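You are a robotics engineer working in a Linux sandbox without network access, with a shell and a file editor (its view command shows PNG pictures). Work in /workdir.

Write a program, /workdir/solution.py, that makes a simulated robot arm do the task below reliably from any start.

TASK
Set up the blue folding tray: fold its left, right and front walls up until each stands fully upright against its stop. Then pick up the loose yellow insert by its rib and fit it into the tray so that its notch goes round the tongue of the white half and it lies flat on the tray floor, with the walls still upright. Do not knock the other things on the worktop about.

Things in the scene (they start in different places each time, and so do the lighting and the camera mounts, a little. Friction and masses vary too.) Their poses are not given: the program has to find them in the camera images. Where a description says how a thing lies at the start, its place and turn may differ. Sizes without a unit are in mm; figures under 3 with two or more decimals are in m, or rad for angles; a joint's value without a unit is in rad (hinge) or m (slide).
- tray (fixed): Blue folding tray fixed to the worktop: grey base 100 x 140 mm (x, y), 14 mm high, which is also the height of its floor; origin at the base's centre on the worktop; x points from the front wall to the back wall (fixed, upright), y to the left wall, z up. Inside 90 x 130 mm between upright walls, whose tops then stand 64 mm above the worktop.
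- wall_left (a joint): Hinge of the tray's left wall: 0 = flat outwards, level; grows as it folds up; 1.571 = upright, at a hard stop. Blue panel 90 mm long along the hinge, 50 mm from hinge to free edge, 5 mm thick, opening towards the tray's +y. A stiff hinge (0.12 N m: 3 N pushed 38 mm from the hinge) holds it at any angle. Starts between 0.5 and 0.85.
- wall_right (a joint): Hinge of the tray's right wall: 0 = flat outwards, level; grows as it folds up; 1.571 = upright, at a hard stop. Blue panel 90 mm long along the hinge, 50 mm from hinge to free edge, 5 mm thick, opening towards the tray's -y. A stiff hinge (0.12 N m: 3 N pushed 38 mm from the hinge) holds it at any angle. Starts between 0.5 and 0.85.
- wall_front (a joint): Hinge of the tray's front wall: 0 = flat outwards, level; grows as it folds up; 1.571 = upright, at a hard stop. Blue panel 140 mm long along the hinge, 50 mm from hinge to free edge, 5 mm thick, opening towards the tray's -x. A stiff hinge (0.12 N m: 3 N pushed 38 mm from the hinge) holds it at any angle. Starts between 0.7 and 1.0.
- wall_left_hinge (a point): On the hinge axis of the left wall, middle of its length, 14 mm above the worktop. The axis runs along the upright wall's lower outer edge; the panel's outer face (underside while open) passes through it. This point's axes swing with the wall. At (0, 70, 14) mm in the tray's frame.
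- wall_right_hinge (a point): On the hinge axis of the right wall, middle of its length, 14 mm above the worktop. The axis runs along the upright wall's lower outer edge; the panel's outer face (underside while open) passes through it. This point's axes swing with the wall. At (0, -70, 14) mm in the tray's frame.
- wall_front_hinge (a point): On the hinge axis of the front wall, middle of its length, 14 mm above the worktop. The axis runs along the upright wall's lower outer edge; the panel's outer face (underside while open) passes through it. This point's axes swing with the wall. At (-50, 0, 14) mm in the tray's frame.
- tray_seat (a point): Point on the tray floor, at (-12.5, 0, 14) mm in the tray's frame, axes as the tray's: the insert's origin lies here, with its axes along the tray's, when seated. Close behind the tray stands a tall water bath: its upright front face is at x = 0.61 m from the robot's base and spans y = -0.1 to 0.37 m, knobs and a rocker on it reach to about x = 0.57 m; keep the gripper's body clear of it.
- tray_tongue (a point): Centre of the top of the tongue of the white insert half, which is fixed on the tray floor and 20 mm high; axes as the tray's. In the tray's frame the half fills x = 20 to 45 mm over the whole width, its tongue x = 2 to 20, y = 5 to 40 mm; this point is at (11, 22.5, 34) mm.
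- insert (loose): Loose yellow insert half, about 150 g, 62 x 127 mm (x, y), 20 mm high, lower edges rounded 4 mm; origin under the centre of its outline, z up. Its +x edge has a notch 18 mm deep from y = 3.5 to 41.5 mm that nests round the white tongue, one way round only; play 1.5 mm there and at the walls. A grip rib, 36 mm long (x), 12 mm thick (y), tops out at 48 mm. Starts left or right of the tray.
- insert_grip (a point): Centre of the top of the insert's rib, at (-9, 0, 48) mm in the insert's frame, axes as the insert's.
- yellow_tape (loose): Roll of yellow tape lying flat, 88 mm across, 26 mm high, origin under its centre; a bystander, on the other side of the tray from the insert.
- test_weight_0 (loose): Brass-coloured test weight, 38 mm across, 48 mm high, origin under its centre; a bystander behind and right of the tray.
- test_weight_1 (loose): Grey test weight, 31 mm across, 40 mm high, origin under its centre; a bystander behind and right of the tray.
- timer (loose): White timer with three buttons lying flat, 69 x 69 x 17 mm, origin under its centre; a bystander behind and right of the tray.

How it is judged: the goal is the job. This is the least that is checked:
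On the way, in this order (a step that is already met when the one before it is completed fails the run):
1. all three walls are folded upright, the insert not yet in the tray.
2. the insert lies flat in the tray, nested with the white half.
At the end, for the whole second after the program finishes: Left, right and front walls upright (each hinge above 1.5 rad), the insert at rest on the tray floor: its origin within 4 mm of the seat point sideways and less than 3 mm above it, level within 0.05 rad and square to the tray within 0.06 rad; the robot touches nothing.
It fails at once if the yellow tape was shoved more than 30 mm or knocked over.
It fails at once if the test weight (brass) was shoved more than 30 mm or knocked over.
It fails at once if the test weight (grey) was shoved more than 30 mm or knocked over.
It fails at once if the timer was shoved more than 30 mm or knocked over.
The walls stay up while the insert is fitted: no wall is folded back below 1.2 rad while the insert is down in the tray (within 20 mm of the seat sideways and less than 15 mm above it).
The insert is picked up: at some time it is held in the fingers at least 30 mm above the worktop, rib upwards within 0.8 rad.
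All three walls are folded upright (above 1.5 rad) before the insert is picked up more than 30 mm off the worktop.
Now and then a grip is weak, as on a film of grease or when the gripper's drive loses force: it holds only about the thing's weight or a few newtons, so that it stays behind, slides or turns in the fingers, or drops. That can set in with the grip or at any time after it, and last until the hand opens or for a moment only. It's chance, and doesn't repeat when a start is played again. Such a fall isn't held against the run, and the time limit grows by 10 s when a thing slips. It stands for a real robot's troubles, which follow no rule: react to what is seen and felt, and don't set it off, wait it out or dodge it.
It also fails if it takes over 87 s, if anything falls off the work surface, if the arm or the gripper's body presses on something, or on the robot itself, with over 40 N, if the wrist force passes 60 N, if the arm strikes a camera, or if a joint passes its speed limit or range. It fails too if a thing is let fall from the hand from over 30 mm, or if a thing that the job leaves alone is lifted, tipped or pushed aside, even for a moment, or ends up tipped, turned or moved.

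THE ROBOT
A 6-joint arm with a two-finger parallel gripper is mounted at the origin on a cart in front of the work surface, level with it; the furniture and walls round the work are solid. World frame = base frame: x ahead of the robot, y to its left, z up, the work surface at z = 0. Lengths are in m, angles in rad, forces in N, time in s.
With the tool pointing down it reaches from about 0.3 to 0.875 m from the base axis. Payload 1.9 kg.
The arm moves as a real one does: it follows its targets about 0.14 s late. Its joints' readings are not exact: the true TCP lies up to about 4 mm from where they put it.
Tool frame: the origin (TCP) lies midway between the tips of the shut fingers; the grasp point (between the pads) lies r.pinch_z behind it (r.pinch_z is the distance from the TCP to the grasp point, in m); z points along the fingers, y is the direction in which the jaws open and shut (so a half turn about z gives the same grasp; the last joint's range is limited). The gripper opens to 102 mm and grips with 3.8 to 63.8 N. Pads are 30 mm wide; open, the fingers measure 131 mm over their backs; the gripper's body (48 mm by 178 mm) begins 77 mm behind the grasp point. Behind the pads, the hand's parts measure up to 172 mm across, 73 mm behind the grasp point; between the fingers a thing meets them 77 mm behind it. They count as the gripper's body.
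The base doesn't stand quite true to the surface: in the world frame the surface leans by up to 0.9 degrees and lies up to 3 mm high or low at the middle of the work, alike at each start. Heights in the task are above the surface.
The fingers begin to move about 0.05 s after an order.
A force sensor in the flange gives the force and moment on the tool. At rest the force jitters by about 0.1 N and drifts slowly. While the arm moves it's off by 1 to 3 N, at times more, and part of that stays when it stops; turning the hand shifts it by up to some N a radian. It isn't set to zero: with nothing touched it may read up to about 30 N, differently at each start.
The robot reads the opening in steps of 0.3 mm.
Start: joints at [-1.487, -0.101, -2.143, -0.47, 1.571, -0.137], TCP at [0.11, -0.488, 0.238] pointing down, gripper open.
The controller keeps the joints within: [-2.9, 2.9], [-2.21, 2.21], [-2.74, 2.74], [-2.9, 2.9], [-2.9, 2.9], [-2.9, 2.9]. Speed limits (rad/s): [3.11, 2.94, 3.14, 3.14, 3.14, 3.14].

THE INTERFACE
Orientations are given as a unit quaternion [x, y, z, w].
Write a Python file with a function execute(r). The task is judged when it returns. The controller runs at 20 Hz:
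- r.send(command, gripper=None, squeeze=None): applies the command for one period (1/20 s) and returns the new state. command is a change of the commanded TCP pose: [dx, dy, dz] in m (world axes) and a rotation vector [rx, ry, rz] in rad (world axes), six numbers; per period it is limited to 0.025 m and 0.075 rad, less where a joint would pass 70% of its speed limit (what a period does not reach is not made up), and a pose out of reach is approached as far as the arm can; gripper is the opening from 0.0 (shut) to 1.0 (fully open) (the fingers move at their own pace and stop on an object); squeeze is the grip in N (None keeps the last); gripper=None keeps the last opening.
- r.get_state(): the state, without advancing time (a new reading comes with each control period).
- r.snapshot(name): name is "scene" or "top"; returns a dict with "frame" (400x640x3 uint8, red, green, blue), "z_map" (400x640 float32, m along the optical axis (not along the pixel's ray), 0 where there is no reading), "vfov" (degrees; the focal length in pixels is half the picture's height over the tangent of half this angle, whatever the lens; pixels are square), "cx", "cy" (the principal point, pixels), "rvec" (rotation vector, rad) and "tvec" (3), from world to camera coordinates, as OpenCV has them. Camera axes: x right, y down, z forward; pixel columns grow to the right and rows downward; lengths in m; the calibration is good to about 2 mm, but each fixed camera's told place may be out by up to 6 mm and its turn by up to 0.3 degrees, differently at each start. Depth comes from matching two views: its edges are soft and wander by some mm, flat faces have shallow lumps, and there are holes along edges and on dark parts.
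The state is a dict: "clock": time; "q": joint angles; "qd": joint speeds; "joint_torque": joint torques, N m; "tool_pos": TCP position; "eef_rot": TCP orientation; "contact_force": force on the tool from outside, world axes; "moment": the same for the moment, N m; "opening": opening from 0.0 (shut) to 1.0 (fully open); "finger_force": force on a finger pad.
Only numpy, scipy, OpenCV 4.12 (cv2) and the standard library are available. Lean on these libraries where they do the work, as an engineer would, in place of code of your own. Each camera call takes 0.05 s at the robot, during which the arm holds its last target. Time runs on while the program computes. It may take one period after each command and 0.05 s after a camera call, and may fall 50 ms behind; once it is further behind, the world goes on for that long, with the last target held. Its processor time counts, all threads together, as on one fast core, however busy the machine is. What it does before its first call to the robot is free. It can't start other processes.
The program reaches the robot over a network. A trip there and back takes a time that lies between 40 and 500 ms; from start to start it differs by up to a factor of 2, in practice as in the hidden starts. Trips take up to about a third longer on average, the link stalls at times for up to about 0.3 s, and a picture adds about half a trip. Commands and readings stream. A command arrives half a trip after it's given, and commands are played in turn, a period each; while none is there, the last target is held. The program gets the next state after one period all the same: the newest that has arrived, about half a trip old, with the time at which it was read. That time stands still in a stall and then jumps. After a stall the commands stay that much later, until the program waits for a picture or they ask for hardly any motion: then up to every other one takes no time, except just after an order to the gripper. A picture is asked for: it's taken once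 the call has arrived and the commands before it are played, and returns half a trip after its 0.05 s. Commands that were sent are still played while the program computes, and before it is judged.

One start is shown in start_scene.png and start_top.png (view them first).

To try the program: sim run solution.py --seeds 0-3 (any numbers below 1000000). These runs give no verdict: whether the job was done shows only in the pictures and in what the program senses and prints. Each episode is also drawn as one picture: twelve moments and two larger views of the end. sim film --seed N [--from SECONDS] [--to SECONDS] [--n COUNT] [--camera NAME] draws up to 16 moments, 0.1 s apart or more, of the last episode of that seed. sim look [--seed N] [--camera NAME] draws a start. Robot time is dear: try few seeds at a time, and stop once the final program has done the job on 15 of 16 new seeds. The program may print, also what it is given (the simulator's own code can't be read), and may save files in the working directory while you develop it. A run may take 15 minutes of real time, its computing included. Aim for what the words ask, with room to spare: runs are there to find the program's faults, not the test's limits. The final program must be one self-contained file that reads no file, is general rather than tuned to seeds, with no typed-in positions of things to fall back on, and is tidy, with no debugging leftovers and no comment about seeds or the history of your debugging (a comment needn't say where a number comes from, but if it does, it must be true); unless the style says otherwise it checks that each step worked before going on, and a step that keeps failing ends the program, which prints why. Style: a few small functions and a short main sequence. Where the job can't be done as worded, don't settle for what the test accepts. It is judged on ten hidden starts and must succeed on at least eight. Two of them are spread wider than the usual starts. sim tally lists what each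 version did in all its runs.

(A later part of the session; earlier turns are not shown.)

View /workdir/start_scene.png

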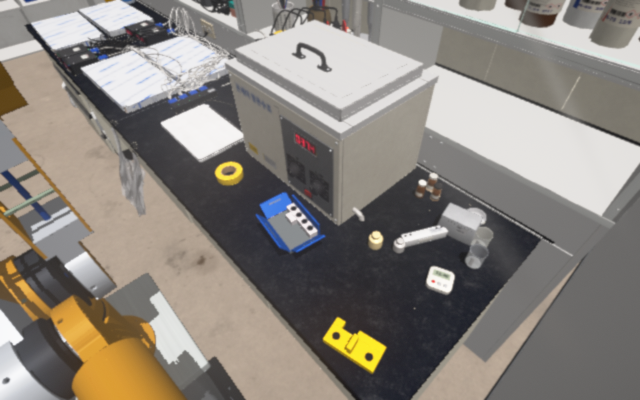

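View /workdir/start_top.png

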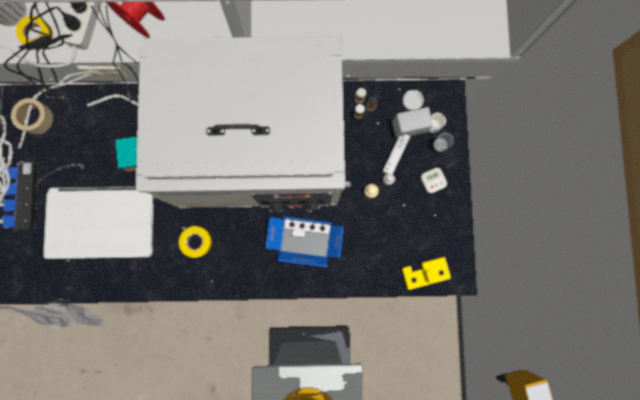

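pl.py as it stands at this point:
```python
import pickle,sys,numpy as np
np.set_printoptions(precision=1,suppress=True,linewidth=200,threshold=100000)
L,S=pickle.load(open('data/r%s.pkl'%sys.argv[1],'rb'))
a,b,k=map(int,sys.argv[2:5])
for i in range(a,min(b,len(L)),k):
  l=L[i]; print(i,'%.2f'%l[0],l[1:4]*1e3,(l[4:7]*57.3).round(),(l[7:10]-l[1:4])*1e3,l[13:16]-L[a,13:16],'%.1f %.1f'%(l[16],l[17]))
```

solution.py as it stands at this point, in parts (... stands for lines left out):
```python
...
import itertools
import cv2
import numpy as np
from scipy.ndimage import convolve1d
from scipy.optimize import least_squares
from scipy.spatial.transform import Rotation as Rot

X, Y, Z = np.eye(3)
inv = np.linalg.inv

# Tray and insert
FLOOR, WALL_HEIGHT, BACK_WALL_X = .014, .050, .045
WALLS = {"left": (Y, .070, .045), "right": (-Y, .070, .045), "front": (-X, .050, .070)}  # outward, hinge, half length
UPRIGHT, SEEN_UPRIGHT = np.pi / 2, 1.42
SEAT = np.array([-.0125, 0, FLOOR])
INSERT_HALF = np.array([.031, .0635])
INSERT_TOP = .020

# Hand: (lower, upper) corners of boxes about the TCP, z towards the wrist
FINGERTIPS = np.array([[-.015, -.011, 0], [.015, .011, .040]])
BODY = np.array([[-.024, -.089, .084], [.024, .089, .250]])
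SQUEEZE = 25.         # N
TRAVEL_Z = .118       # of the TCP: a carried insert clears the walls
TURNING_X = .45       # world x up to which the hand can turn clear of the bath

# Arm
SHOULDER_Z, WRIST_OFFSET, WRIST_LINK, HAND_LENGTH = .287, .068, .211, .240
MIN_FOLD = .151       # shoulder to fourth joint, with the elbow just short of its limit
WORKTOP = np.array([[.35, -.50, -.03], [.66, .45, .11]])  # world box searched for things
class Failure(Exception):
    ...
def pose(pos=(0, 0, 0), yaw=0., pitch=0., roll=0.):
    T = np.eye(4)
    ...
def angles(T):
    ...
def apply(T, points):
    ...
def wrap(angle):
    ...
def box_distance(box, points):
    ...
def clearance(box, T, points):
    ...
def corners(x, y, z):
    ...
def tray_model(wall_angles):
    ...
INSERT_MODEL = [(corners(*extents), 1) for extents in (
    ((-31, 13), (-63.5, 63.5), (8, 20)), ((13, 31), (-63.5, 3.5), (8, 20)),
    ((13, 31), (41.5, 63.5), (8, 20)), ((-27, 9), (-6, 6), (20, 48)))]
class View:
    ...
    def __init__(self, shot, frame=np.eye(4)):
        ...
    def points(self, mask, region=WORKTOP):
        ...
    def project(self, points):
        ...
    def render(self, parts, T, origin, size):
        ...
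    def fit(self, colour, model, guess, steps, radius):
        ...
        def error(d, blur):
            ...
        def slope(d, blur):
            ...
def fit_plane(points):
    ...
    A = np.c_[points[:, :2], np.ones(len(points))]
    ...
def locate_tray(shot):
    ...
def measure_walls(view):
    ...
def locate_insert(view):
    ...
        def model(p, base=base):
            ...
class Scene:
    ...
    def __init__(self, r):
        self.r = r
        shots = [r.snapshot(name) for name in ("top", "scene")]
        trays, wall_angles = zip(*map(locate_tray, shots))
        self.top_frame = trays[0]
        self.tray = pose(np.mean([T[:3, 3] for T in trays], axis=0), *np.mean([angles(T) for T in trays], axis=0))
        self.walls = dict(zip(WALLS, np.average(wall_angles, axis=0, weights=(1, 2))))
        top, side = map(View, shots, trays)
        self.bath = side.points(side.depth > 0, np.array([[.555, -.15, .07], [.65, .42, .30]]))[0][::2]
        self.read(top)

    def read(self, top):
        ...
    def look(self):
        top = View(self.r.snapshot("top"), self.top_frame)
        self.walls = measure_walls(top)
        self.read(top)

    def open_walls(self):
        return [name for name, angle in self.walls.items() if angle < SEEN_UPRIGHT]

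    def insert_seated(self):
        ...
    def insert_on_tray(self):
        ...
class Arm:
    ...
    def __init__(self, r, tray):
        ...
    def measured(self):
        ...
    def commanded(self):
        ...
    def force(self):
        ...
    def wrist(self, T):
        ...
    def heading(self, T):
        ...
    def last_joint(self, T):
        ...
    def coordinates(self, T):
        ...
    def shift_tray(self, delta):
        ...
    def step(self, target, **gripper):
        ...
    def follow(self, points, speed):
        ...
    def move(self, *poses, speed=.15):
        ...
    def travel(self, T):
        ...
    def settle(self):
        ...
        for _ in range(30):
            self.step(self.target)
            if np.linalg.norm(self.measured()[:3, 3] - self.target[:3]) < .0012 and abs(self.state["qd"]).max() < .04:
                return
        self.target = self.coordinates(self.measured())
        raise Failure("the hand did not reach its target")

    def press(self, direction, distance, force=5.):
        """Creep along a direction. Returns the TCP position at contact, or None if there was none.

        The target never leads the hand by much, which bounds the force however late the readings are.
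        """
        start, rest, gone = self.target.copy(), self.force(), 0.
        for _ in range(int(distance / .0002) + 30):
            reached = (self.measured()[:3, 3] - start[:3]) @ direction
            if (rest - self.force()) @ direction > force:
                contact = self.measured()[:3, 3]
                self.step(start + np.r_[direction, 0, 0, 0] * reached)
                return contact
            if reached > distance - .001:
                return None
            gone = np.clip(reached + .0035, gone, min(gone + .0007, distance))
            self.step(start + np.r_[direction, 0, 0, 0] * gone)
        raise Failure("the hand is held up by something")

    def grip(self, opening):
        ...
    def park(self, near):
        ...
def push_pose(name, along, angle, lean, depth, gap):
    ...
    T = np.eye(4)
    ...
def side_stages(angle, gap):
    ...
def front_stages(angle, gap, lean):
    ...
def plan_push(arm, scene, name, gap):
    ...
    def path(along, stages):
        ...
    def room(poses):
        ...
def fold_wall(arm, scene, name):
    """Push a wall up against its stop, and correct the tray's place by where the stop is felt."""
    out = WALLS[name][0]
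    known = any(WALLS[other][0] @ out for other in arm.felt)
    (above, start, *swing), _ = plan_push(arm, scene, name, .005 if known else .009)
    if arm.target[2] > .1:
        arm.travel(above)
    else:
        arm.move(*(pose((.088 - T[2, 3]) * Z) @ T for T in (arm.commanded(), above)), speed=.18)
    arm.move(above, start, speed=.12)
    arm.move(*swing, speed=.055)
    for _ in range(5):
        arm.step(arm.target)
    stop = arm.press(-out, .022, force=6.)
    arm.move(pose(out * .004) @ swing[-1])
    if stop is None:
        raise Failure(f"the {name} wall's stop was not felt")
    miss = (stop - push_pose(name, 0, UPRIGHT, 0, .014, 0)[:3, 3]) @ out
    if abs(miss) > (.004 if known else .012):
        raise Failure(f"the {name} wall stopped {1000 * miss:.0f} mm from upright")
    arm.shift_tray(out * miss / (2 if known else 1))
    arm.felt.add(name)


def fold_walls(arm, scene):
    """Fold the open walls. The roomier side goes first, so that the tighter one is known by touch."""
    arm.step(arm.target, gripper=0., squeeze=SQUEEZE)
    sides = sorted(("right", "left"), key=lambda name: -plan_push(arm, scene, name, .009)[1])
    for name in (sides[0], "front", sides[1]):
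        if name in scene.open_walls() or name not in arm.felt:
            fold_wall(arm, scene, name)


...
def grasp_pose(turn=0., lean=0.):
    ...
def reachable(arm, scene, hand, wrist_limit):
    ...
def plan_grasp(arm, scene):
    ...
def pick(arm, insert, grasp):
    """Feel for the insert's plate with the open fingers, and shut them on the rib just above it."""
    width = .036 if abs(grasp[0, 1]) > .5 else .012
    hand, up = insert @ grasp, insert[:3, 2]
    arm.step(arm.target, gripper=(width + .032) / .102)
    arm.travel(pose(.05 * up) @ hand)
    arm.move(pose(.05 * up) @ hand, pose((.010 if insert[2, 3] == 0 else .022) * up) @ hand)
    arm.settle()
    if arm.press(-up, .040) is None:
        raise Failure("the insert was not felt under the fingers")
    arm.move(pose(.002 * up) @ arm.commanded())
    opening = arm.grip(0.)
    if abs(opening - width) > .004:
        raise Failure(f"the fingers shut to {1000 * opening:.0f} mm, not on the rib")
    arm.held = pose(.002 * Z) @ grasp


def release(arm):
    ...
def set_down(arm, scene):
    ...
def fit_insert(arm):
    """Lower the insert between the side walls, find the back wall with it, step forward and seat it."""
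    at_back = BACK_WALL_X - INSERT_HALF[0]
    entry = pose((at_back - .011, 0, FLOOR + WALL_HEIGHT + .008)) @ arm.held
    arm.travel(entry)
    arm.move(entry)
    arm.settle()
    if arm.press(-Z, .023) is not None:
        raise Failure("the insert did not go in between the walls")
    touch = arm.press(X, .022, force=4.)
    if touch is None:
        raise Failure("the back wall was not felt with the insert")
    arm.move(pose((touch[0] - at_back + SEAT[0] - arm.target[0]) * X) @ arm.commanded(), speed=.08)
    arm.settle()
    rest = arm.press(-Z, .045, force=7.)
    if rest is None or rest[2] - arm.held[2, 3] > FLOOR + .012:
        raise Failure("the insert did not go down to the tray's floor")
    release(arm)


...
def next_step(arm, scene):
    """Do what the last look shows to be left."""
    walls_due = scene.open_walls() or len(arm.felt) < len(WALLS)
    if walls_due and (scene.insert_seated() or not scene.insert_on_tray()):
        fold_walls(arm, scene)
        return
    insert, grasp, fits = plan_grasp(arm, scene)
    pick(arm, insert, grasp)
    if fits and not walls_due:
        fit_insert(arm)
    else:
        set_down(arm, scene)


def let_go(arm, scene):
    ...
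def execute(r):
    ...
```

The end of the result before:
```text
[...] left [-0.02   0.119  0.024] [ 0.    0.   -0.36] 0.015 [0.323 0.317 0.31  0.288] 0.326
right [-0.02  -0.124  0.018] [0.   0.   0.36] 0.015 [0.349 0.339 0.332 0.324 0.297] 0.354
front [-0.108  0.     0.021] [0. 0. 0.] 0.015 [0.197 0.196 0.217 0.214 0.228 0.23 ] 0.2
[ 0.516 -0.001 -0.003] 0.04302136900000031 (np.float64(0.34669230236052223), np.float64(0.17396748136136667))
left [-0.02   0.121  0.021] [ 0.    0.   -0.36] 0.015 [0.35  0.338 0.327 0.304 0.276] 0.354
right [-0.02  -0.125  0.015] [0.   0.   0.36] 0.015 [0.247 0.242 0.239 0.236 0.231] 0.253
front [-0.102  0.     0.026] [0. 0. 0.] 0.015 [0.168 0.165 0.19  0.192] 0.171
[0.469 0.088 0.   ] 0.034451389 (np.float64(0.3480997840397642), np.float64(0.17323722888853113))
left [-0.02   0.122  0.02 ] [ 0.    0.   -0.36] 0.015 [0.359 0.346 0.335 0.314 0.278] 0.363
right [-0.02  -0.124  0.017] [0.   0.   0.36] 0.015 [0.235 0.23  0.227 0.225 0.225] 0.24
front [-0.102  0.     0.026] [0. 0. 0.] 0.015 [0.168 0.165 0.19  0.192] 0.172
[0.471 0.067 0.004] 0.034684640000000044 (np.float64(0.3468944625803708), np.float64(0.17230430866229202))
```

```bash
cd /workdir; cat solution.py hook.py > dev.py; sim run dev.py --seeds 0-2
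```

```text
seed 0: ran (46.43 s, 0.46 s of it while the program computed)
  peaks (forces smoothed over 0.04 s; joint_speed as a share of its limit): {'wrist_N': 41.88, 'joint_speed': 0.4}
  printed:
    0.7 look [0.605 0.538 0.853] [   4.8 -314.2    0. ] [-3.045  0.     0.   ]
      6.8 press [0. 1. 0.] [-20.3 -82.6  50.3] i 124
        shift [-0.  -1.6 -0. ]
      12.2 press [1. 0. 0.] [-65.4  -0.3  50.2] i 231
        shift [-0.4 -0.  -0. ]
      17.4 press [-0. -1. -0.] [-19.9  79.   50.4] i 335
        shift [-0. -1. -0.]
    20.2 look [1.613 1.498 1.529] [   4.9 -314.2    0. ] [-3.045  0.     0.   ]
      grasp [0. 0. 0.] True q6 2.19 bath 0.234
      27.7 press [-0.  0. -1.] [  10.6 -314.6   19.8] i 535
      36.0 press [-0. -0. -1.] None i 701
      37.3 press [1. 0. 0.] [ 9.5 -0.2 70.9] i 727
      41.8 press [-0. -0. -1.] [-16.4  -0.6  35.5] i 817
    45.1 look [1.533 1.5   1.53 ] [-12.6  -1.7  14.2] [0.007 0.075 0.017]
    Done: the walls are upright and the insert is seated.
    tag 964662
seed 1: ran (63.38 s, 0.59 s of it while the program computed)
  peaks (forces smoothed over 0.04 s; joint_speed as a share of its limit): {'wrist_N': 54.02, 'joint_speed': 0.41}
  printed:
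    0.6 look [0.715 0.714 0.967] [ 56.7 256.9   0. ] [-3.051  0.     0.   ]
      6.4 press [0. 1. 0.] [-20.4 -86.7  50.2] i 116
        shift [-0.  -5.7 -0. ]
      11.1 press [1. 0. 0.] [-65.   -0.2  50.3] i 210
        shift [0. 0. 0.]
      16.1 press [-0. -1. -0.] [-19.9  79.2  50.3] i 310
        shift [-0.  -0.9 -0. ]
    18.7 look [1.507 1.513 1.521] [ 56.9 257.    0. ] [-3.051  0.     0.   ]
      grasp [3.142 0.    0.   ] False q6 0.13 bath 0.060
      22.1 press [-0.  0. -1.] [ 62.1 257.1  25. ] i 424
    23.6 s: the insert slipped out of the fingers
    26.8 look [1.508 1.514 1.522] [ 57.7 258.2   0. ] [-3.054  0.     0.   ]
      grasp [3.142 0.    0.   ] False q6 0.14 bath 0.060
      30.3 press [-0.  0. -1.] [ 63.2 258.5  25.1] i 582
      36.7 press [-0. -0. -1.] [ 35.7 261.   27.3] i 709
    40.3 look [1.507 1.513 1.521] [ 32.1 263.9   0. ] [2.724 0.    0.   ]
      grasp [0. 0. 0.] True q6 -2.48 bath 0.077
      45.4 press [-0. -0. -1.] [ 36.9 261.7  25.1] i 876
      53.0 press [-0. -0. -1.] None i 1029
      54.5 press [1. 0. 0.] [10.4 -0.1 70.7] i 1059
      58.5 press [-0. -0. -1.] [-15.5  -0.4  42.6] i 1139
    62.0 look [1.508 1.519 1.521] [-10.8   0.6  14.4] [-0.003 -0.033  0.02 ]
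    Done: the walls are upright and the insert is seated.
    tag 946987
seed 2: ran (41.02 s, 0.55 s of it while the program computed)
  peaks (forces smoothed over 0.04 s; joint_speed as a share of its limit): {'wrist_N': 37.2, 'joint_speed': 0.38}
  printed:
    0.7 look [0.626 0.634 0.779] [ 19.  443.8   0. ] [-0.132  0.     0.   ]
      6.4 press [0. 1. 0.] [-20.5 -85.5  50.2] i 115
        shift [-0.  -4.5 -0. ]
      11.7 press [1. 0. 0.] [-66.2  -0.4  50.3] i 221
        shift [-1.2 -0.  -0. ]
      16.8 press [-0. -1. -0.] [-19.9  78.9  50.3] i 323
        shift [-0. -1. -0.]
    19.6 look [1.516 1.509 1.529] [ 19.  443.9   0. ] [-0.134  0.     0.   ]
      grasp [0. 0. 0.] True q6 0.58 bath 0.161
      23.4 press [-0.  0. -1.] [ 14.3 444.5  18.5] i 449
      30.2 press [-0. -0. -1.] None i 584
      31.7 press [1. 0. 0.] [ 7.4 -0.  70.7] i 614
      36.0 press [-0. -0. -1.] [-18.5  -0.6  36.4] i 700
    39.7 look [1.516 1.514 1.53 ] [-11.   -2.   15.9] [ 0.003 -0.026  0.031]
    Done: the walls are upright and the insert is seated.
    tag 970458
seed 0 drawn, picture: /workdir/pics/film_18_0.png
seed 1 drawn, picture: /workdir/pics/film_18_1.png
seed 2 drawn, picture: /workdir/pics/film_18_2.png
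3 run
```

```bash
cd /workdir; cat > pk.py <<'E'
import pickle,sys,numpy as np
from scipy.signal import find_peaks
from scipy.ndimage import median_filter
np.set_printoptions(precision=1,suppress=True,linewidth=200)
for t in sys.argv[1:]:
    L,S=pickle.load(open('data/r%s.pkl'%t,'rb'))
    F=L[:,13:16]-median_filter(L[:,13:16],(81,1)); n=np.linalg.norm(F,axis=1)
    print(t,[(int(i),round(L[i,0].item(),1),F[i].round().astype(int).tolist()) for i in find_peaks(n,height=9,distance=12)[0]])
E
python3 pk.py 964662 946987 970458; python3 pl.py 946987 410 465 1;python3 pl.py 946987 990 1165 3; python3 pl.py 970458 160 225 2
```

View /workdir/pics/film_18_1.png

```text
964662 [(125, 6.9, [4, -14, -13]), (232, 12.3, [-30, 6, 29]), (337, 17.5, [-8, 14, 13]), (536, 27.8, [-2, 3, 13]), (728, 37.4, [-11, -1, 2]), (818, 41.9, [-14, 6, 32])]
946987 [(118, 6.6, [6, -14, -12]), (211, 11.2, [-37, 4, 40]), (312, 16.3, [-7, 14, 13]), (426, 22.3, [-4, -1, 13]), (584, 30.5, [-4, 0, 14]), (878, 45.5, [-3, -1, 12]), (1060, 54.6, [-13, -1, 3]), (1140, 58.6, [-20, 5, 37])]
970458 [(116, 6.5, [5, -16, -13]), (222, 11.8, [-27, 4, 26]), (326, 17.0, [-9, 18, 15]), (450, 23.5, [-4, -2, 18]), (616, 31.8, [-13, 0, 2]), (701, 36.1, [-16, 7, 36])]
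410 21.49 [ 61.9 257.4  27.2] [5. 0. 0.] [ 0.4 -0.2  3.8] [0. 0. 0.] 44.0 0.0
411 21.53 [ 61.9 257.4  27.2] [5. 0. 0.] [ 0.5 -0.1  3.7] [0.1 0.  0.5] 44.0 0.0
412 21.59 [ 61.9 257.4  27.2] [5. 0. 0.] [ 0.6 -0.1  3.1] [ 0.7 -0.3  0.3] 44.0 0.0
413 21.62 [ 61.9 257.4  26.8] [5. 0. 0.] [ 0.5 -0.2  2.8] [ 0.  -0.7 -0.2] 44.0 0.0
414 21.68 [ 61.9 257.4  26.1] [5. 0. 0.] [ 0.2 -0.2  2.3] [ 0.4 -0.4  0.5] 44.0 0.0
415 21.73 [ 61.9 257.4  25.4] [5. 0. 0.] [-0.1 -0.3  2.3] [ 0.2 -0.5  0.3] 44.0 0.0
416 21.79 [ 61.9 257.4  24.7] [5. 0. 0.] [-0.1 -0.3  2.7] [ 0.8  0.1 -0.1] 44.0 0.0
417 21.85 [ 61.9 257.4  24. ] [5. 0. 0.] [ 0.1 -0.3  3.4] [ 0.5 -0.1  0.4] 44.0 0.0
418 21.89 [ 61.9 257.4  23.9] [5. 0. 0.] [ 0.2 -0.2  3.4] [ 0.1 -0.3  0.2] 44.0 0.0
419 21.94 [ 61.9 257.4  23.7] [5. 0. 0.] [ 0.3 -0.2  3.1] [ 0.1 -0.5  0.1] 44.0 0.0
420 22.00 [ 61.9 257.4  23.3] [5. 0. 0.] [ 0.3 -0.2  2.6] [ 0.2 -0.5 -0.2] 44.0 0.0
421 22.03 [ 61.9 257.4  22.6] [5. 0. 0.] [ 0.2 -0.3  2.8] [ 0.4 -0.2 -0.5] 44.0 0.0
422 22.07 [ 61.9 257.4  21.9] [5. 0. 0.] [ 0.3 -0.3  3.1] [-2.1 -1.   8.5] 44.0 4.0
423 22.13 [ 61.9 257.4  25. ] [5. 0. 0.] [ 0.8 -0.2 -0. ] [-2.  -0.7  8.2] 44.0 4.2
424 22.19 [ 61.9 257.4  25.1] [5. 0. 0.] [ 1.1 -0.1 -0.1] [-2.6 -1.   9.5] 44.0 4.8
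425 22.24 [ 61.9 257.4  25.4] [5. 0. 0.] [ 1.5 -0.  -0.3] [-3.1 -1.3 12.6] 44.0 6.2
426 22.30 [ 61.9 257.4  25.8] [5. 0. 0.] [ 1.8  0.  -0.8] [-3.4 -1.4 13.6] 44.0 6.6
427 22.34 [ 61.9 257.4  26.3] [5. 0. 0.] [ 1.8  0.  -1.2] [ 1.8 -1.1  3.3] 44.0 1.4
428 22.39 [ 61.9 257.4  26.7] [5. 0. 0.] [ 1.3 -0.  -1.6] [ 0.6 -0.4  0.4] 44.0 0.0
429 22.44 [ 61.9 257.4  27. ] [5. 0. 0.] [ 1.  -0.1 -1.7] [ 0.5 -0.5  0.2] 44.0 0.0
430 22.49 [ 61.9 257.4  27. ] [5. 0. 0.] [ 0.8 -0.1 -1.4] [ 0.3 -0.5  0.5] 44.0 0.0
431 22.55 [ 61.9 257.4  27. ] [5. 0. 0.] [ 0.5 -0.1 -1. ] [ 0.3 -0.3  0.1] 44.0 0.0
432 22.59 [ 61.9 257.4  27. ] [5. 0. 0.] [ 0.4 -0.1 -0.6] [0.3 0.1 0.6] 44.0 0.0
433 22.64 [ 61.9 257.4  27. ] [5. 0. 0.] [ 0.4 -0.1 -0.1] [-0.1 -0.2  0.4] 44.0 0.0
434 22.68 [ 61.9 257.4  27. ] [5. 0. 0.] [ 0.4 -0.1  0.2] [ 0.3 -0.2  0.3] 43.0 0.0
435 22.74 [ 61.9 257.4  27. ] [5. 0. 0.] [ 0.3 -0.1  0.4] [ 0.4 -0.3 -0.1] 32.0 0.0
436 22.77 [ 61.9 257.4  27. ] [5. 0. 0.] [ 0.3 -0.1  0.4] [ 0.5 -0.   0.2] 25.3 0.0
437 22.84 [ 61.9 257.4  27. ] [5. 0. 0.] [ 0.3 -0.1  0.4] [0.6 0.9 2. ] 12.0 25.0
438 22.88 [ 61.9 257.4  27. ] [5. 0. 0.] [ 0.3 -0.1  0.4] [0.7 0.3 1.4] 12.0 25.0
439 22.93 [ 61.9 257.4  27. ] [5. 0. 0.] [ 0.2 -0.1  0.4] [ 0.9 -0.   1.1] 12.0 25.0
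440 22.99 [ 61.9 257.4  27. ] [5. 0. 0.] [ 0.2 -0.1  0.4] [0.8 0.  1.1] 12.0 25.0
441 23.03 [ 61.9 257.4  27.4] [5. 0. 0.] [ 0.3 -0.1  0.1] [1.2 0.2 0.4] 12.0 10.6
442 23.09 [ 61.9 257.4  29. ] [5. 0. 0.] [ 0.1 -0.1 -1.6] [0.9 0.6 0.4] 12.0 5.8
443 23.15 [ 61.9 257.4  32.8] [5. 0. 0.] [ 0.  -0.1 -5.4] [0.6 0.4 0.7] 12.0 5.5
444 23.19 [ 61.9 257.4  39. ] [5. 0. 0.] [ -0.   -0.1 -11.7] [1.1 0.5 0.4] 12.0 5.5
445 23.24 [ 61.9 257.4  47.4] [5. 0. 0.] [ -0.2  -0.1 -20.1] [ 1.2  0.  -0.2] 12.0 5.5
446 23.29 [ 61.9 257.4  57. ] [5. 0. 0.] [ -0.6  -0.2 -29.4] [ 1.2  0.1 -0.4] 12.0 5.5
447 23.34 [ 61.9 257.4  67. ] [5. 0. 0.] [ -1.2  -0.4 -38.1] [-0.2  0.2 -1.5] 12.0 5.5
448 23.39 [ 61.9 257.4  77. ] [5. 0. 0.] [ -1.7  -0.4 -44.9] [ 0.2  0.  -2.1] 12.0 5.5
449 23.44 [ 61.9 257.4  87. ] [5. 0. 0.] [ -1.8  -0.4 -49.2] [ 0.3 -0.4 -2.4] 12.0 5.5
450 23.48 [ 61.9 257.4  96.7] [5. 0. 0.] [ -1.7  -0.3 -52.4] [ 0.  -1.1 -1.9] 12.0 5.5
451 23.54 [ 61.9 257.4 105.2] [5. 0. 0.] [ -1.5  -0.1 -50. ] [ 0.5  0.2 -1.1] 8.0 0.0
452 23.58 [ 61.9 257.4 111.7] [5. 0. 0.] [ -1.4  -0.  -48. ] [-0.6 -0.2 -0.2] 3.3 0.0
453 23.65 [ 61.9 257.4 111.7] [5. 0. 0.] [ -1.    0.2 -34. ] [-0.7 -0.1 -0.4] 0.7 0.0
454 23.70 [ 61.9 257.4 111.7] [5. 0. 0.] [ -0.6   0.4 -23.7] [ 0.7  0.2 -0.5] 0.3 0.0
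455 23.74 [ 61.9 257.4 111.7] [5. 0. 0.] [ -0.3   0.6 -15.5] [-0.1 -0.9 -0.1] 0.3 0.0
456 23.79 [ 61.9 257.4 111.7] [5. 0. 0.] [ 0.2  0.8 -6.7] [ 0.5 -1.2  1. ] 2.7 0.0
457 23.84 [ 61.9 257.4 111.7] [5. 0. 0.] [ 1.   1.  -0.3] [ 0.5 -1.1  1.5] 12.7 0.0
458 23.89 [ 61.9 257.4 111.7] [5. 0. 0.] [1.2 1.1 2.5] [ 0.5 -0.2  0.7] 19.7 0.0
459 23.93 [ 61.9 257.4 111.7] [5. 0. 0.] [0.8 1.  2.4] [ 0.5 -0.2  0.1] 21.3 0.0
460 23.98 [ 61.9 257.4 111.7] [5. 0. 0.] [-0.2  0.6  0.9] [ 0.6  0.8 -0.1] 22.7 0.0
461 24.04 [ 61.9 257.4 111.7] [5. 0. 0.] [-0.8  0.2 -0.5] [ 0.5 -0.  -0.6] 23.3 0.0
462 24.09 [ 61.9 257.4 111.7] [5. 0. 0.] [-1.   0.  -1.3] [ 0.1 -0.4 -0.7] 23.3 0.0
463 24.14 [ 61.9 257.4 111.7] [5. 0. 0.] [-1.1 -0.1 -1.5] [ 0.1 -0.2 -0.7] 23.3 0.0
464 24.19 [ 61.9 257.4 111.7] [5. 0. 0.] [-0.9 -0.2 -1.4] [ 0.  -0.4 -0. ] 23.3 0.0
990 51.13 [-2.   0.  87.9] [-0.  0.  0.] [ 0.3 -0.2  3.2] [0. 0. 0.] 12.0 25.0
993 51.27 [-2.   0.  86.4] [-0.  0.  0.] [ 0.1 -0.2  2.7] [-0.6  0.  -1. ] 12.0 25.0
996 51.42 [-2.   0.  84.4] [-0.  0.  0.] [-0.1 -0.1  3.2] [-0.5 -0.   0. ] 12.0 25.0
999 51.55 [-2.   0.  83.5] [-0.  0.  0.] [ 0.2 -0.1  3.2] [-0.4 -0.7 -0.6] 12.0 25.0
1002 51.73 [-2.   0.  81.7] [-0.  0.  0.] [-0.1 -0.1  2.6] [-0.2 -0.1 -0.5] 12.0 25.0
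1005 51.88 [-2.   0.  80.3] [-0.  0.  0.] [ 0.1 -0.2  3.2] [ 0.1 -0.3  0.2] 12.0 25.0
1008 52.02 [-2.   0.  78.8] [-0.  0.  0.] [ 0.  -0.1  2.8] [-0.7 -0.8 -0.4] 12.0 25.0
1011 52.17 [-2.  0. 77.] [-0.  0.  0.] [-0.1 -0.1  3.1] [-0.5 -0.7 -0.5] 12.0 25.0
1014 52.33 [-2.   0.  75.7] [-0.  0.  0.] [ 0.1 -0.2  2.8] [-0.3 -1.  -0.1] 12.0 25.0
1017 52.47 [-2.   0.  73.8] [-0.  0.  0.] [-0.1 -0.1  3.1] [-0.7 -0.4 -0.4] 12.0 25.0
1020 52.62 [-2.   0.  72.6] [-0.  0.  0.] [ 0.1 -0.2  3.1] [-0.2 -0.7  0.1] 12.0 25.0
1023 52.77 [-2.  0. 71.] [-0.  0.  0.] [-0.1 -0.1  2.6] [-0.2 -0.4 -0.6] 12.0 25.0
1026 52.92 [-2.  0. 71.] [-0.  0.  0.] [ 0.1 -0.2  1.4] [-0.7 -0.4 -0. ] 12.0 25.0
1029 53.08 [-1.3  0.  71. ] [-0.  0.  0.] [-0.9 -0.1  0.2] [-0.6 -0.3 -0.2] 12.0 25.0
1032 53.23 [ 0.8  0.  71. ] [-0.  0.  0.] [-2.9 -0.1  0.2] [-0.4 -0.2  0. ] 12.0 25.0
1035 53.38 [ 1.5  0.  71. ] [-0.  0.  0.] [-2.5 -0.2  0.3] [-1.3 -0.5 -0. ] 12.0 25.0
1038 53.52 [ 3.6  0.  71. ] [-0.  0.  0.] [-2.4 -0.2  0.4] [-0.8 -0.1 -0.6] 12.0 25.0
1041 53.67 [ 5.1  0.  71. ] [-0.  0.  0.] [-3.  -0.2  0.3] [-1.1 -0.5 -0.3] 12.0 25.0
1044 53.78 [ 7.1  0.  71. ] [-0.  0.  0.] [-3.3 -0.2  0.4] [-1.1 -0.6 -0.4] 12.0 25.0
1047 53.98 [ 8.  0. 71.] [-0.  0.  0.] [-2.3 -0.2  0.3] [-0.7 -0.5 -0.6] 12.0 25.0
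1050 54.12 [10.1  0.  71. ] [-0.  0.  0.] [-3.  -0.2  0.3] [-0.8 -1.  -0.8] 12.0 25.0
1053 54.27 [11.7  0.  71. ] [-0.  0.  0.] [-2.9 -0.2  0.4] [-0.8 -0.1 -0.9] 12.0 25.0
1056 54.42 [13.4  0.  71. ] [-0.  0.  0.] [-3.1 -0.1  0.1] [-4.4 -1.4  0.7] 12.0 25.0
1059 54.58 [10.3  0.  71. ] [-0.  0.  0.] [ 0.2  0.1 -1.2] [-12.5  -1.3   1.8] 12.0 25.0
1062 54.73 [ 5.6  0.  71. ] [-0.  0.  0.] [ 4.7  0.2 -1.7] [-3.1 -1.3 -1.8] 12.0 25.0
1065 54.88 [-5.5  0.  71. ] [-0.  0.  0.] [15.   0.6  0.1] [ 0.4 -0.3 -0.7] 12.0 25.0
1068 55.02 [-14.4   0.   71. ] [-0.  0.  0.] [16.1  0.5  0.1] [0.6 0.2 0. ] 12.0 25.0
1071 55.17 [-16.1   0.   71. ] [0. 0. 0.] [6.9 0.1 0.4] [-0.7 -0.3 -1.1] 12.0 25.0
1074 55.33 [-16.1   0.   71. ] [0. 0. 0.] [ 1.3 -0.2  0.8] [ 0.2 -0.5 -0.5] 12.0 25.0
1077 55.47 [-16.1   0.   69.6] [0. 0. 0.] [ 0.4 -0.2  2. ] [ 0.1 -0.5 -0.7] 12.0 25.0
1080 55.61 [-16.1   0.   68.1] [0. 0. 0.] [ 0.4 -0.2  3.5] [-0.2 -0.3 -0.6] 12.0 25.0
1083 55.78 [-16.1   0.   67. ] [0. 0. 0.] [ 0.2 -0.2  2.2] [-0.1 -0.6 -0.3] 12.0 25.0
1086 55.93 [-16.1   0.   64.9] [0. 0. 0.] [-0.1 -0.1  3. ] [-0.6  0.  -0.8] 12.0 25.0
1089 56.08 [-16.1   0.   64. ] [0. 0. 0.] [ 0.2 -0.2  2.7] [-0.3  0.  -0.2] 12.0 25.0
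1092 56.23 [-16.1   0.   62.1] [0. 0. 0.] [-0.2 -0.1  2.6] [-0.2 -0.  -0.1] 12.0 25.0
1095 56.36 [-16.1   0.   60.6] [0. 0. 0.] [ 0.1 -0.2  3.3] [-0.2  0.2  0. ] 12.0 25.0
1098 56.53 [-16.1   0.   59.2] [0. 0. 0.] [-0.  -0.2  2.5] [ 0.  -0.7 -1. ] 12.0 25.0
1101 56.67 [-16.1   0.   57.3] [0. 0. 0.] [-0.  -0.2  3.2] [ 0.2 -0.6 -1.1] 12.0 25.0
1104 56.82 [-16.1   0.   56.1] [0. 0. 0.] [ 0.1 -0.2  3. ] [-0.1 -0.7 -0.5] 12.0 25.0
1107 56.96 [-16.1   0.   54.3] [0. 0. 0.] [-0.1 -0.2  3. ] [-0.9 -0.5 -0.2] 12.0 25.0
1110 57.12 [-16.1   0.   53. ] [0. 0. 0.] [ 0.1 -0.3  3.1] [-0.4 -0.3 -0.5] 12.0 25.0
1113 57.27 [-16.1   0.   51.2] [0. 0. 0.] [-0.  -0.2  2.9] [-0.3  0.1 -1.2] 12.0 25.0
1116 57.42 [-16.1   0.   49.7] [0. 0. 0.] [ 0.  -0.2  3.2] [ 0.   0.1 -0.2] 12.0 25.0
1119 57.58 [-16.1   0.   48.4] [0. 0. 0.] [ 0.  -0.3  2.5] [-0.6  0.3 -0.2] 12.0 25.0
1122 57.73 [-16.1   0.   46.5] [0. 0. 0.] [-0.1 -0.2  3. ] [ 0.6  0.  -0. ] 12.0 25.0
1125 57.88 [-16.1   0.   45.4] [0. 0. 0.] [ 0.1 -0.3  2.7] [0.1 0.1 0.2] 12.0 25.0
1128 58.02 [-16.1   0.   43.5] [0. 0. 0.] [-0.2 -0.2  2.7] [-0.9  0.   0.1] 12.0 25.0
1131 58.17 [-16.1   0.   42.1] [0. 0. 0.] [-0.  -0.3  3.1] [-0.6 -0.3  0.2] 12.0 25.0
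1134 58.33 [-16.1   0.   40.7] [0. 0. 0.] [-0.1 -0.2  2.6] [-0.   0.3 -0.6] 12.0 25.0
1137 58.48 [-16.1   0.   39.3] [0. 0. 0.] [ 0.6 -0.4  3.3] [-4.5  1.8 12.5] 12.0 25.1
1140 58.62 [-16.1   0.   42.6] [0. 0. 0.] [ 1.6 -0.8 -0.2] [-20.7   4.5  37.1] 12.0 25.0
1143 58.78 [-16.1   0.   42.6] [0. 0. 0.] [ 0.3 -0.3 -0.6] [ 0.  -0.3  0.8] 25.0 0.0
1146 58.93 [-16.1   0.   42.6] [0. 0. 0.] [ 0.3 -0.2  0.3] [ 0.2 -0.4  0.7] 31.6 0.0
1149 59.08 [-16.1   0.   42.6] [0. 0. 0.] [ 0.1 -0.1  0.2] [-0.3 -0.5  0.6] 32.0 0.0
1152 59.15 [-16.1   0.   46.9] [0. 0. 0.] [ 0.1 -0.1 -4.2] [-0.2 -0.4  0.7] 32.0 0.0
1155 59.37 [-16.1   0.   65. ] [0. 0. 0.] [  0.1  -0.1 -21.8] [-0.5 -0.7  0.8] 32.0 0.0
1158 59.52 [-16.1   0.   80.2] [0. 0. 0.] [ -0.7   0.2 -35.6] [ 0.1 -0.8  0.3] 32.0 0.0
1161 59.67 [-16.1   0.   82.6] [0. 0. 0.] [ -1.5   0.5 -24. ] [-0.   0.4  0.3] 32.0 0.0
1164 59.83 [-16.1   0.   88.4] [0. 0. 0.] [  0.5   0.  -10.1] [-0.2 -0.6  1. ] 32.0 0.0
160 8.74 [-109.6    0.    28.9] [0. 0. 0.] [ 0.2 -0.7 25.8] [0. 0. 0.] 0.3 0.0
162 8.85 [-109.6    0.    22. ] [0. 0. 0.] [-0.1 -0.5 19.2] [-1.5  0.4  1.5] 0.3 0.0
164 8.95 [-109.6    0.    20.2] [0. 0. 0.] [-1.2  0.3  9.1] [-1.6  0.4 -0.2] 0.3 0.0
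166 9.04 [-109.5    0.    20.2] [0. 0. 0.] [-2.8  1.3  0.8] [-1.5  0.   0.2] 0.3 0.0
168 9.14 [-108.6    0.    21.3] [0. 0. 0.] [-3.7  1.2 -3.3] [-1.2 -0.3  0.1] 0.3 0.0
170 9.24 [-105.9    0.    24.3] [0. 0. 0.] [-4.6  0.2 -4.7] [-1.   0.2 -0.2] 0.3 0.0
172 9.34 [-102.3    0.    28.4] [0. 0. 0.] [-6.1 -0.5 -6.4] [-1.1  0.4  0.8] 0.3 0.0
174 9.44 [-98.7   0.   32.5] [0. 0. 0.] [-7.5 -0.4 -8. ] [-1.1 -0.1  0.5] 0.3 0.0
176 9.54 [-95.1   0.   36.7] [0. 0. 0.] [-7.5 -0.4 -8.1] [-1.7 -0.5 -0.2] 0.3 0.0
178 9.62 [-91.7   0.   40.3] [0. 0. 0.] [-8.4 -0.3 -8.8] [-3.9 -0.5 -1.6] 0.3 1.1
180 9.74 [-89.9   0.   41. ] [0. 0. 0.] [-6.  -0.2 -4.5] [-2.7  0.2 -2.1] 0.3 1.0
182 9.83 [-90.1   0.   37.5] [0. 0. 0.] [-3.1 -0.4  2. ] [-3.1  0.6 -1.2] 0.3 1.0
184 9.94 [-90.5   0.   33.5] [0. 0. 0.] [-1.3 -0.3  7. ] [-3.9 -1.6 -1.9] 0.3 1.1
186 10.04 [-89.1   0.   33.4] [0. 0. 0.] [-0.9 -0.5  7.7] [-6.3  1.2  3.6] 0.3 2.3
188 10.15 [-85.9   0.   36.9] [0. 0. 0.] [-3.5 -0.7  1.7] [-6.2 -0.5  4.9] 0.3 2.4
190 10.24 [-82.4   0.   41.1] [0. 0. 0.] [-7.9  0.2 -6.8] [-1.6 -0.7  0.5] 0.3 0.0
192 10.35 [-78.9   0.   45.2] [0. 0. 0.] [-10.6   0.4 -12.2] [-3.7  0.4 -1.7] 0.3 1.1
194 10.44 [-75.8   0.   48.4] [-0.  0.  0.] [-11.3   0.4 -12.7] [-3.2  0.2 -2. ] 0.3 1.1
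196 10.54 [-74.3   0.   49.8] [-0.  0.  0.] [-8.3 -0.1 -8.6] [-3.4  0.4 -1.8] 0.3 1.1
198 10.64 [-74.   0.  50.] [-0.  0.  0.] [-4.5 -0.4 -3.9] [-2.8  0.4 -2.1] 0.3 1.1
200 10.74 [-74.   0.  50.] [-0.  0.  0.] [-1.5 -0.4 -0.7] [-3.   0.3 -1.9] 0.3 1.1
202 10.83 [-74.   0.  50.] [-0.  0.  0.] [-0.1 -0.4  0.5] [-3.7 -0.8 -1.6] 0.3 1.1
204 10.94 [-73.3   0.   50. ] [-0.  0.  0.] [-0.6 -0.3  0.5] [-4.  -0.8  0. ] 0.3 1.3
206 11.05 [-71.9   0.   50. ] [-0.  0.  0.] [-2.  -0.4  0.4] [-4.  -0.4  1. ] 0.3 1.4
208 11.14 [-70.5   0.   50. ] [-0.  0.  0.] [-2.8 -0.4  0.6] [-4.1  0.2  0.5] 0.3 1.3
210 11.23 [-69.2   0.   50. ] [-0.  0.  0.] [-2.7 -0.4  0.7] [-4.6  0.7  2.2] 0.3 1.4
212 11.34 [-67.8   0.   50. ] [-0.  0.  0.] [-2.5 -0.4  0.7] [-4.4  0.2  3.1] 0.3 1.4
214 11.44 [-66.4   0.   50. ] [-0.  0.  0.] [-2.6 -0.4  0.6] [-4.6 -0.6  3.2] 0.3 1.4
216 11.54 [-65.   0.  50.] [-0.  0.  0.] [-2.8 -0.4  0.5] [-4.3 -0.7  3.1] 0.3 1.3
218 11.64 [-63.6   0.   50. ] [-0.  0.  0.] [-2.9 -0.3  0.4] [-4.4 -0.1  2.7] 0.3 1.4
220 11.74 [-66.2   0.   50. ] [-0.  0.  0.] [ 0.1 -0.5  0. ] [-20.2   2.2  18. ] 0.3 9.4
222 11.84 [-67.6   0.   50. ] [-0.  0.  0.] [ 1.6 -0.5 -0.4] [-28.9   3.9  26.8] 0.3 14.2
224 11.95 [-72.5   0.   50. ] [-0.  0.  0.] [ 6.2 -0.4 -0.3] [-8.4 -3.8  6.7] 0.3 3.8
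```

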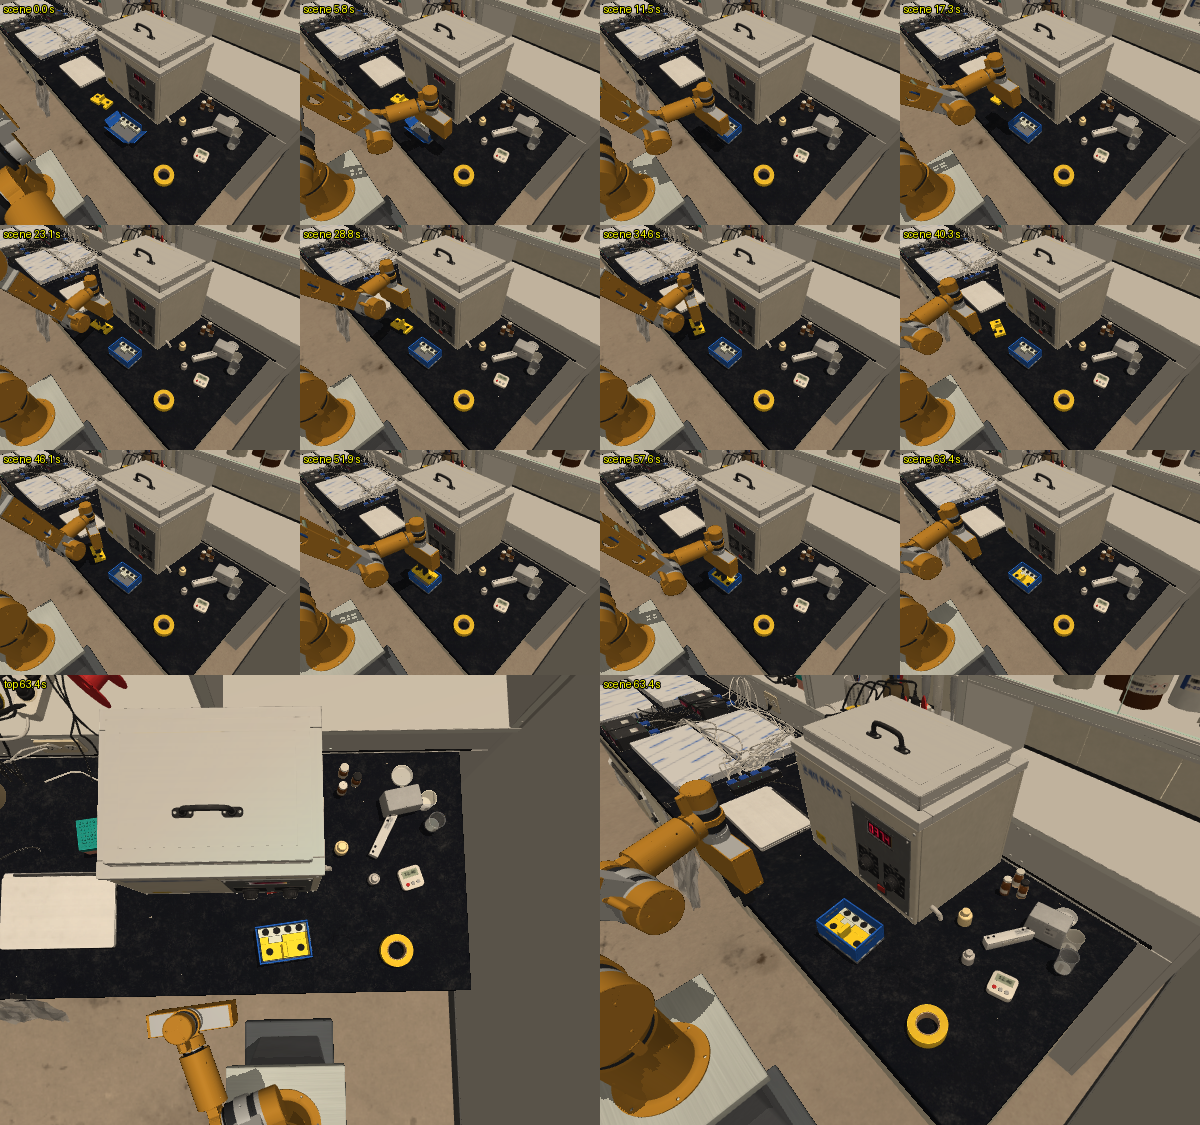

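```bash
cd /workdir; cat > ed.py <<'E'
s=open('solution.py').read()
def rep(a,b):
    global s
    assert s.count(a)==1,a
    s=s.replace(a,b)
def block(a,b,new):
    global s
    i=s.index(a); j=s.index(b,i); s=s[:i]+new+s[j:]
def save(): open('solution.py','w').write(s)
E
python3 - <<'E'
exec(open('ed.py').read())
rep("[[-.015, -.011, 0], [.015, .011, .040]]","[[-.015, -.010, 0], [.015, .010, .040]]")
rep("def press(self, direction, distance, force=5.):","def press(self, direction, distance, force=5., gently_from=np.inf):")
rep("""        The target never leads the hand by much, which bounds the force however late the readings are.
""","""        The target never leads the hand by much, which bounds the force however late the readings are.
        From the distance `gently_from` on it leads by less still.
""")
rep("int(distance / .0002) + 30","int(distance / .00015) + 30")
rep("            gone = np.clip(reached + .0035, gone, min(gone + .0007, distance))","            lead = .0018 if reached > gently_from else .0033\n            gone = np.clip(reached + lead, gone, min(gone + .0008, distance))")
rep("arm.press(-out, .022, force=6.)","arm.press(-out, .022, force=6., gently_from=-np.inf if name == \"front\" else np.inf)")
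rep("""    if arm.press(-up, .040) is None:
        raise Failure("the insert was not felt under the fingers")
""","""    plate = arm.press(-up, .040)
    if plate is None:
        raise Failure("the insert was not felt under the fingers")
    if insert[2, 3] == 0 and abs(plate[2] - hand[2, 3]) < .010:
        arm.shift_tray((plate[2] - hand[2, 3]) * Z)
""")
rep("arm.press(-Z, .045, force=7.)","arm.press(-Z, .045, force=6., gently_from=.029)")
rep("UPRIGHT, SEEN_UPRIGHT = np.pi / 2, 1.42","UPRIGHT = np.pi / 2")
rep("""        top, side = map(View""","""        self.upright = dict.fromkeys(WALLS, np.inf)  # how each wall looked just after its stop was felt
        top, side = map(View""")
rep("""        self.walls = measure_walls(top)
""","""        self.walls = measure_walls(top)
        for name in WALLS:
            if self.upright[name] is None:
                self.upright[name] = np.clip(self.walls[name], 1.45, 1.53)
""")
rep("if angle < SEEN_UPRIGHT]","if angle < self.upright[name] - .04]")
rep("    arm.felt.add(name)\n","    arm.felt.add(name)\n    scene.upright[name] = None\n")
rep("""    for name in (sides[0], "front", sides[1]):
        if name in scene.open_walls() or name not in arm.felt:
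""","""    due = scene.open_walls()
    for name in (sides[0], "front", sides[1]):
        if name in due:
""")
rep("scene.open_walls() or len(arm.felt) < len(WALLS)","scene.open_walls()")
save()
E
cat solution.py hook.py > dev.py; sim run dev.py --seeds 24,46,13,20
```

```text
seed 24: ran (45.97 s, 0.51 s of it while the program computed)
  peaks (forces smoothed over 0.04 s; joint_speed as a share of its limit): {'wrist_N': 20.66, 'joint_speed': 0.34}
  printed:
    0.7 look [0.559 0.588 0.995] [  63.7 -599.7    0. ] [0.13 0.   0.  ]
      7.1 press [0. 1. 0.] [-19.6 -87.   50.7] i 127
        shift [-0. -7. -0.]
      13.2 press [1. 0. 0.] [-58.9  -0.2  50.3] i 250
        shift [6.1 0.  0. ]
      18.3 press [-0. -1. -0.] [-47.7  80.3  50. ] i 351
        shift [0.  0.1 0. ]
    22.0 look [1.523 1.538 1.534] [  63.8 -599.7    0. ] [0.131 0.    0.   ]
      grasp [0. 0. 0.] True q6 -0.87 bath 0.258
      26.1 press [-0. -0. -1.] [  59.5 -601.1   23.1] i 503
        shift [0.  0.  3.1]
      33.9 press [-0. -0. -1.] None i 658
      35.4 press [1. 0. 0.] [11.1 -0.2 70.9] i 688
      40.6 press [-0. -0. -1.] [-14.9   0.   36.5] i 792
    44.6 look [1.526 1.49  1.538] [-11.3   2.9  13.3] [ 0.001 -0.036  0.001]
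    Done: the walls are upright and the insert is seated.
    tag 945067
seed 46: ran (58.97 s, 0.5 s of it while the program computed)
  peaks (forces smoothed over 0.04 s; joint_speed as a share of its limit): {'wrist_N': 35.92, 'joint_speed': 0.55}
  printed:
    0.7 look [0.67  0.702 0.933] [ 34.9 185.6   0. ] [-1.334  0.     0.   ]
      7.9 press [0. 1. 0.] [-19.9 -77.   50.4] i 144
        shift [0. 3. 0.]
      14.1 press [1. 0. 0.] [-63.8  -0.1  50.2] i 268
        shift [1.2 0.  0. ]
      19.1 press [-0. -1. -0.] [-20.3  80.2  50. ] i 369
        shift [0.  0.1 0. ]
    21.7 look [1.512 1.525 1.581] [ 34.9 185.6   0. ] [-1.335  0.     0.   ]
      grasp [1.571 0.    0.   ] False q6 0.03 bath 0.022
      25.4 press [-0.  0. -1.] [ 33.4 194.2  24.3] i 490
        shift [0.  0.  4.3]
      32.5 press [-0. -0. -1.] [-31.2 212.2  22.4] i 631
    35.9 look [1.51  1.522 1.581] [-25.2 205.2   0. ] [-1.335  0.     0.   ]
      grasp [0. 0. 0.] True q6 1.65 bath 0.039
      40.4 press [-0.  0. -1.] [-26.2 210.   20.2] i 782
        shift [0.  0.  0.2]
      47.4 press [-0. -0. -1.] None i 922
      48.7 press [1. 0. 0.] [ 8.6 -0.1 71. ] i 949
      54.2 press [-0. -0. -1.] [-17.5  -0.3  36.3] i 1058
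    57.6 look [1.508 1.533 1.516] [-11.5   0.4  16.7] [-0.001  0.007 -0.04 ]
    Done: the walls are upright and the insert is seated.
    tag 931394
seed 13: ran (61.92 s, 0.54 s of it while the program computed)
  peaks (forces smoothed over 0.04 s; joint_speed as a share of its limit): {'wrist_N': 36.25, 'joint_speed': 0.39}
  printed:
    0.7 look [0.77  0.51  0.884] [-18.2 308.2   0. ] [2.438 0.    0.   ]
      7.0 press [0. 1. 0.] [-20.3 -84.5  50.2] i 127
        shift [-0.  -4.5 -0. ]
      12.8 press [1. 0. 0.] [-65.1  -0.2  50.2] i 243
        shift [-0.1 -0.  -0. ]
      17.5 press [-0. -1. -0.] [-20.3  79.9  50.2] i 337
        shift [-0.  -0.1 -0. ]
    20.2 look [1.542 1.53  1.542] [-18.2 308.2   0. ] [2.439 0.    0.   ]
      grasp [0.   0.25 0.  ] False q6 -1.76 bath 0.038
      26.4 press [-0. -0. -1.] [-14.1 305.   18.6] i 509
        shift [-0.  -0.  -5.1]
      33.1 press [-0. -0. -1.] [-64.  288.9  26.2] i 642
    37.8 look [1.542 1.529 1.543] [-67.2 292.    0. ] [2.43 0.   0.  ]
      grasp [0. 0. 0.] True q6 -1.82 bath 0.051
      43.1 press [-0. -0. -1.] [-63.3 288.8  20.3] i 838
        shift [0.  0.  0.3]
      50.9 press [-0. -0. -1.] None i 993
      52.0 press [1. 0. 0.] [ 6.9 -0.1 71. ] i 1015
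      57.1 press [-0. -0. -1.] [-19.4  -0.1  36.4] i 1118
    60.6 look [1.548 1.537 1.551] [-12.1   0.5  13.7] [ 0.004  0.03  -0.02 ]
    Done: the walls are upright and the insert is seated.
    tag 946157
seed 20: stopped at 87.00 s: out of time (87.0 s, 0.73 s of it while the program computed)
  peaks (forces smoothed over 0.04 s; joint_speed as a share of its limit): {'wrist_N': 30.17, 'joint_speed': 0.52}
  printed:
    0.6 look [0.666 0.891 0.851] [  47.9 -197.5    0. ] [2.153 0.    0.   ]
      6.9 press [0. 1. 0.] [-19.9 -75.8  50.5] i 126
        shift [0.  4.2 0. ]
      13.3 press [1. 0. 0.] [-62.6  -0.1  50.2] i 254
        shift [2.4 0.  0. ]
      18.3 press [-0. -1. -0.] [-20.   79.9  50.3] i 354
        shift [-0. -0. -0.]
    21.0 look [1.515 1.542 1.574] [  47.8 -197.4    0. ] [2.153 0.    0.   ]
      grasp [3.142 0.    0.   ] False q6 0.34 bath 0.145
      25.5 press [-0. -0. -1.] [  51.  -202.1   16. ] i 492
        shift [-0. -0. -4.]
      32.6 press [-0. -0. -1.] [  13.7 -221.5   22.5] i 633
    36.7 look [1.515 1.543 1.572] [  17.8 -217.2    0. ] [1.653 0.    0.   ]
      grasp [0. 0. 0.] True q6 -2.36 bath 0.203
      41.3 press [-0. -0. -1.] [  18.5 -222.7   20.1] i 801
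        shift [0.  0.  0.1]
      47.7 press [-0. -0. -1.] None i 930
      49.0 press [1. 0. 0.] [10.1 -0.1 71.1] i 955
      53.4 press [-0. -0. -1.] [-16.   -0.4  36.8] i 1044
    56.4 look [1.522 1.544 1.578] [-8.8  1.8 13.3] [ 0.004 -0.056  0.031]
      grasp [0. 0. 0.] True q6 -0.39 bath 0.118
      61.2 press [-0.     0.031 -1.   ] [-14.7   0.9  35.3] i 1194
      66.5 press [-0. -0. -1.] None i 1301
      67.8 press [1. 0. 0.] [10.4 -0.1 71. ] i 1327
      72.2 press [-0. -0. -1.] [-15.7  -0.3  37.8] i 1414
    75.3 look [1.519 1.544 1.578] [-8.6  1.9 14.3] [ 0.001 -0.06   0.007]
      grasp [0. 0. 0.] True q6 -0.38 bath 0.117
      80.6 press [-0.     0.007 -1.   ] [-14.6   1.5  34.6] i 1575
      86.1 press [-0. -0. -1.] None i 1686
    tag 1097
seed 13 drawn, picture: /workdir/pics/film_22_13.png
seed 20 drawn, picture: /workdir/pics/film_22_20.png
seed 24 drawn, picture: /workdir/pics/film_22_24.png
seed 46 drawn, picture: /workdir/pics/film_22_46.png
4 run
```

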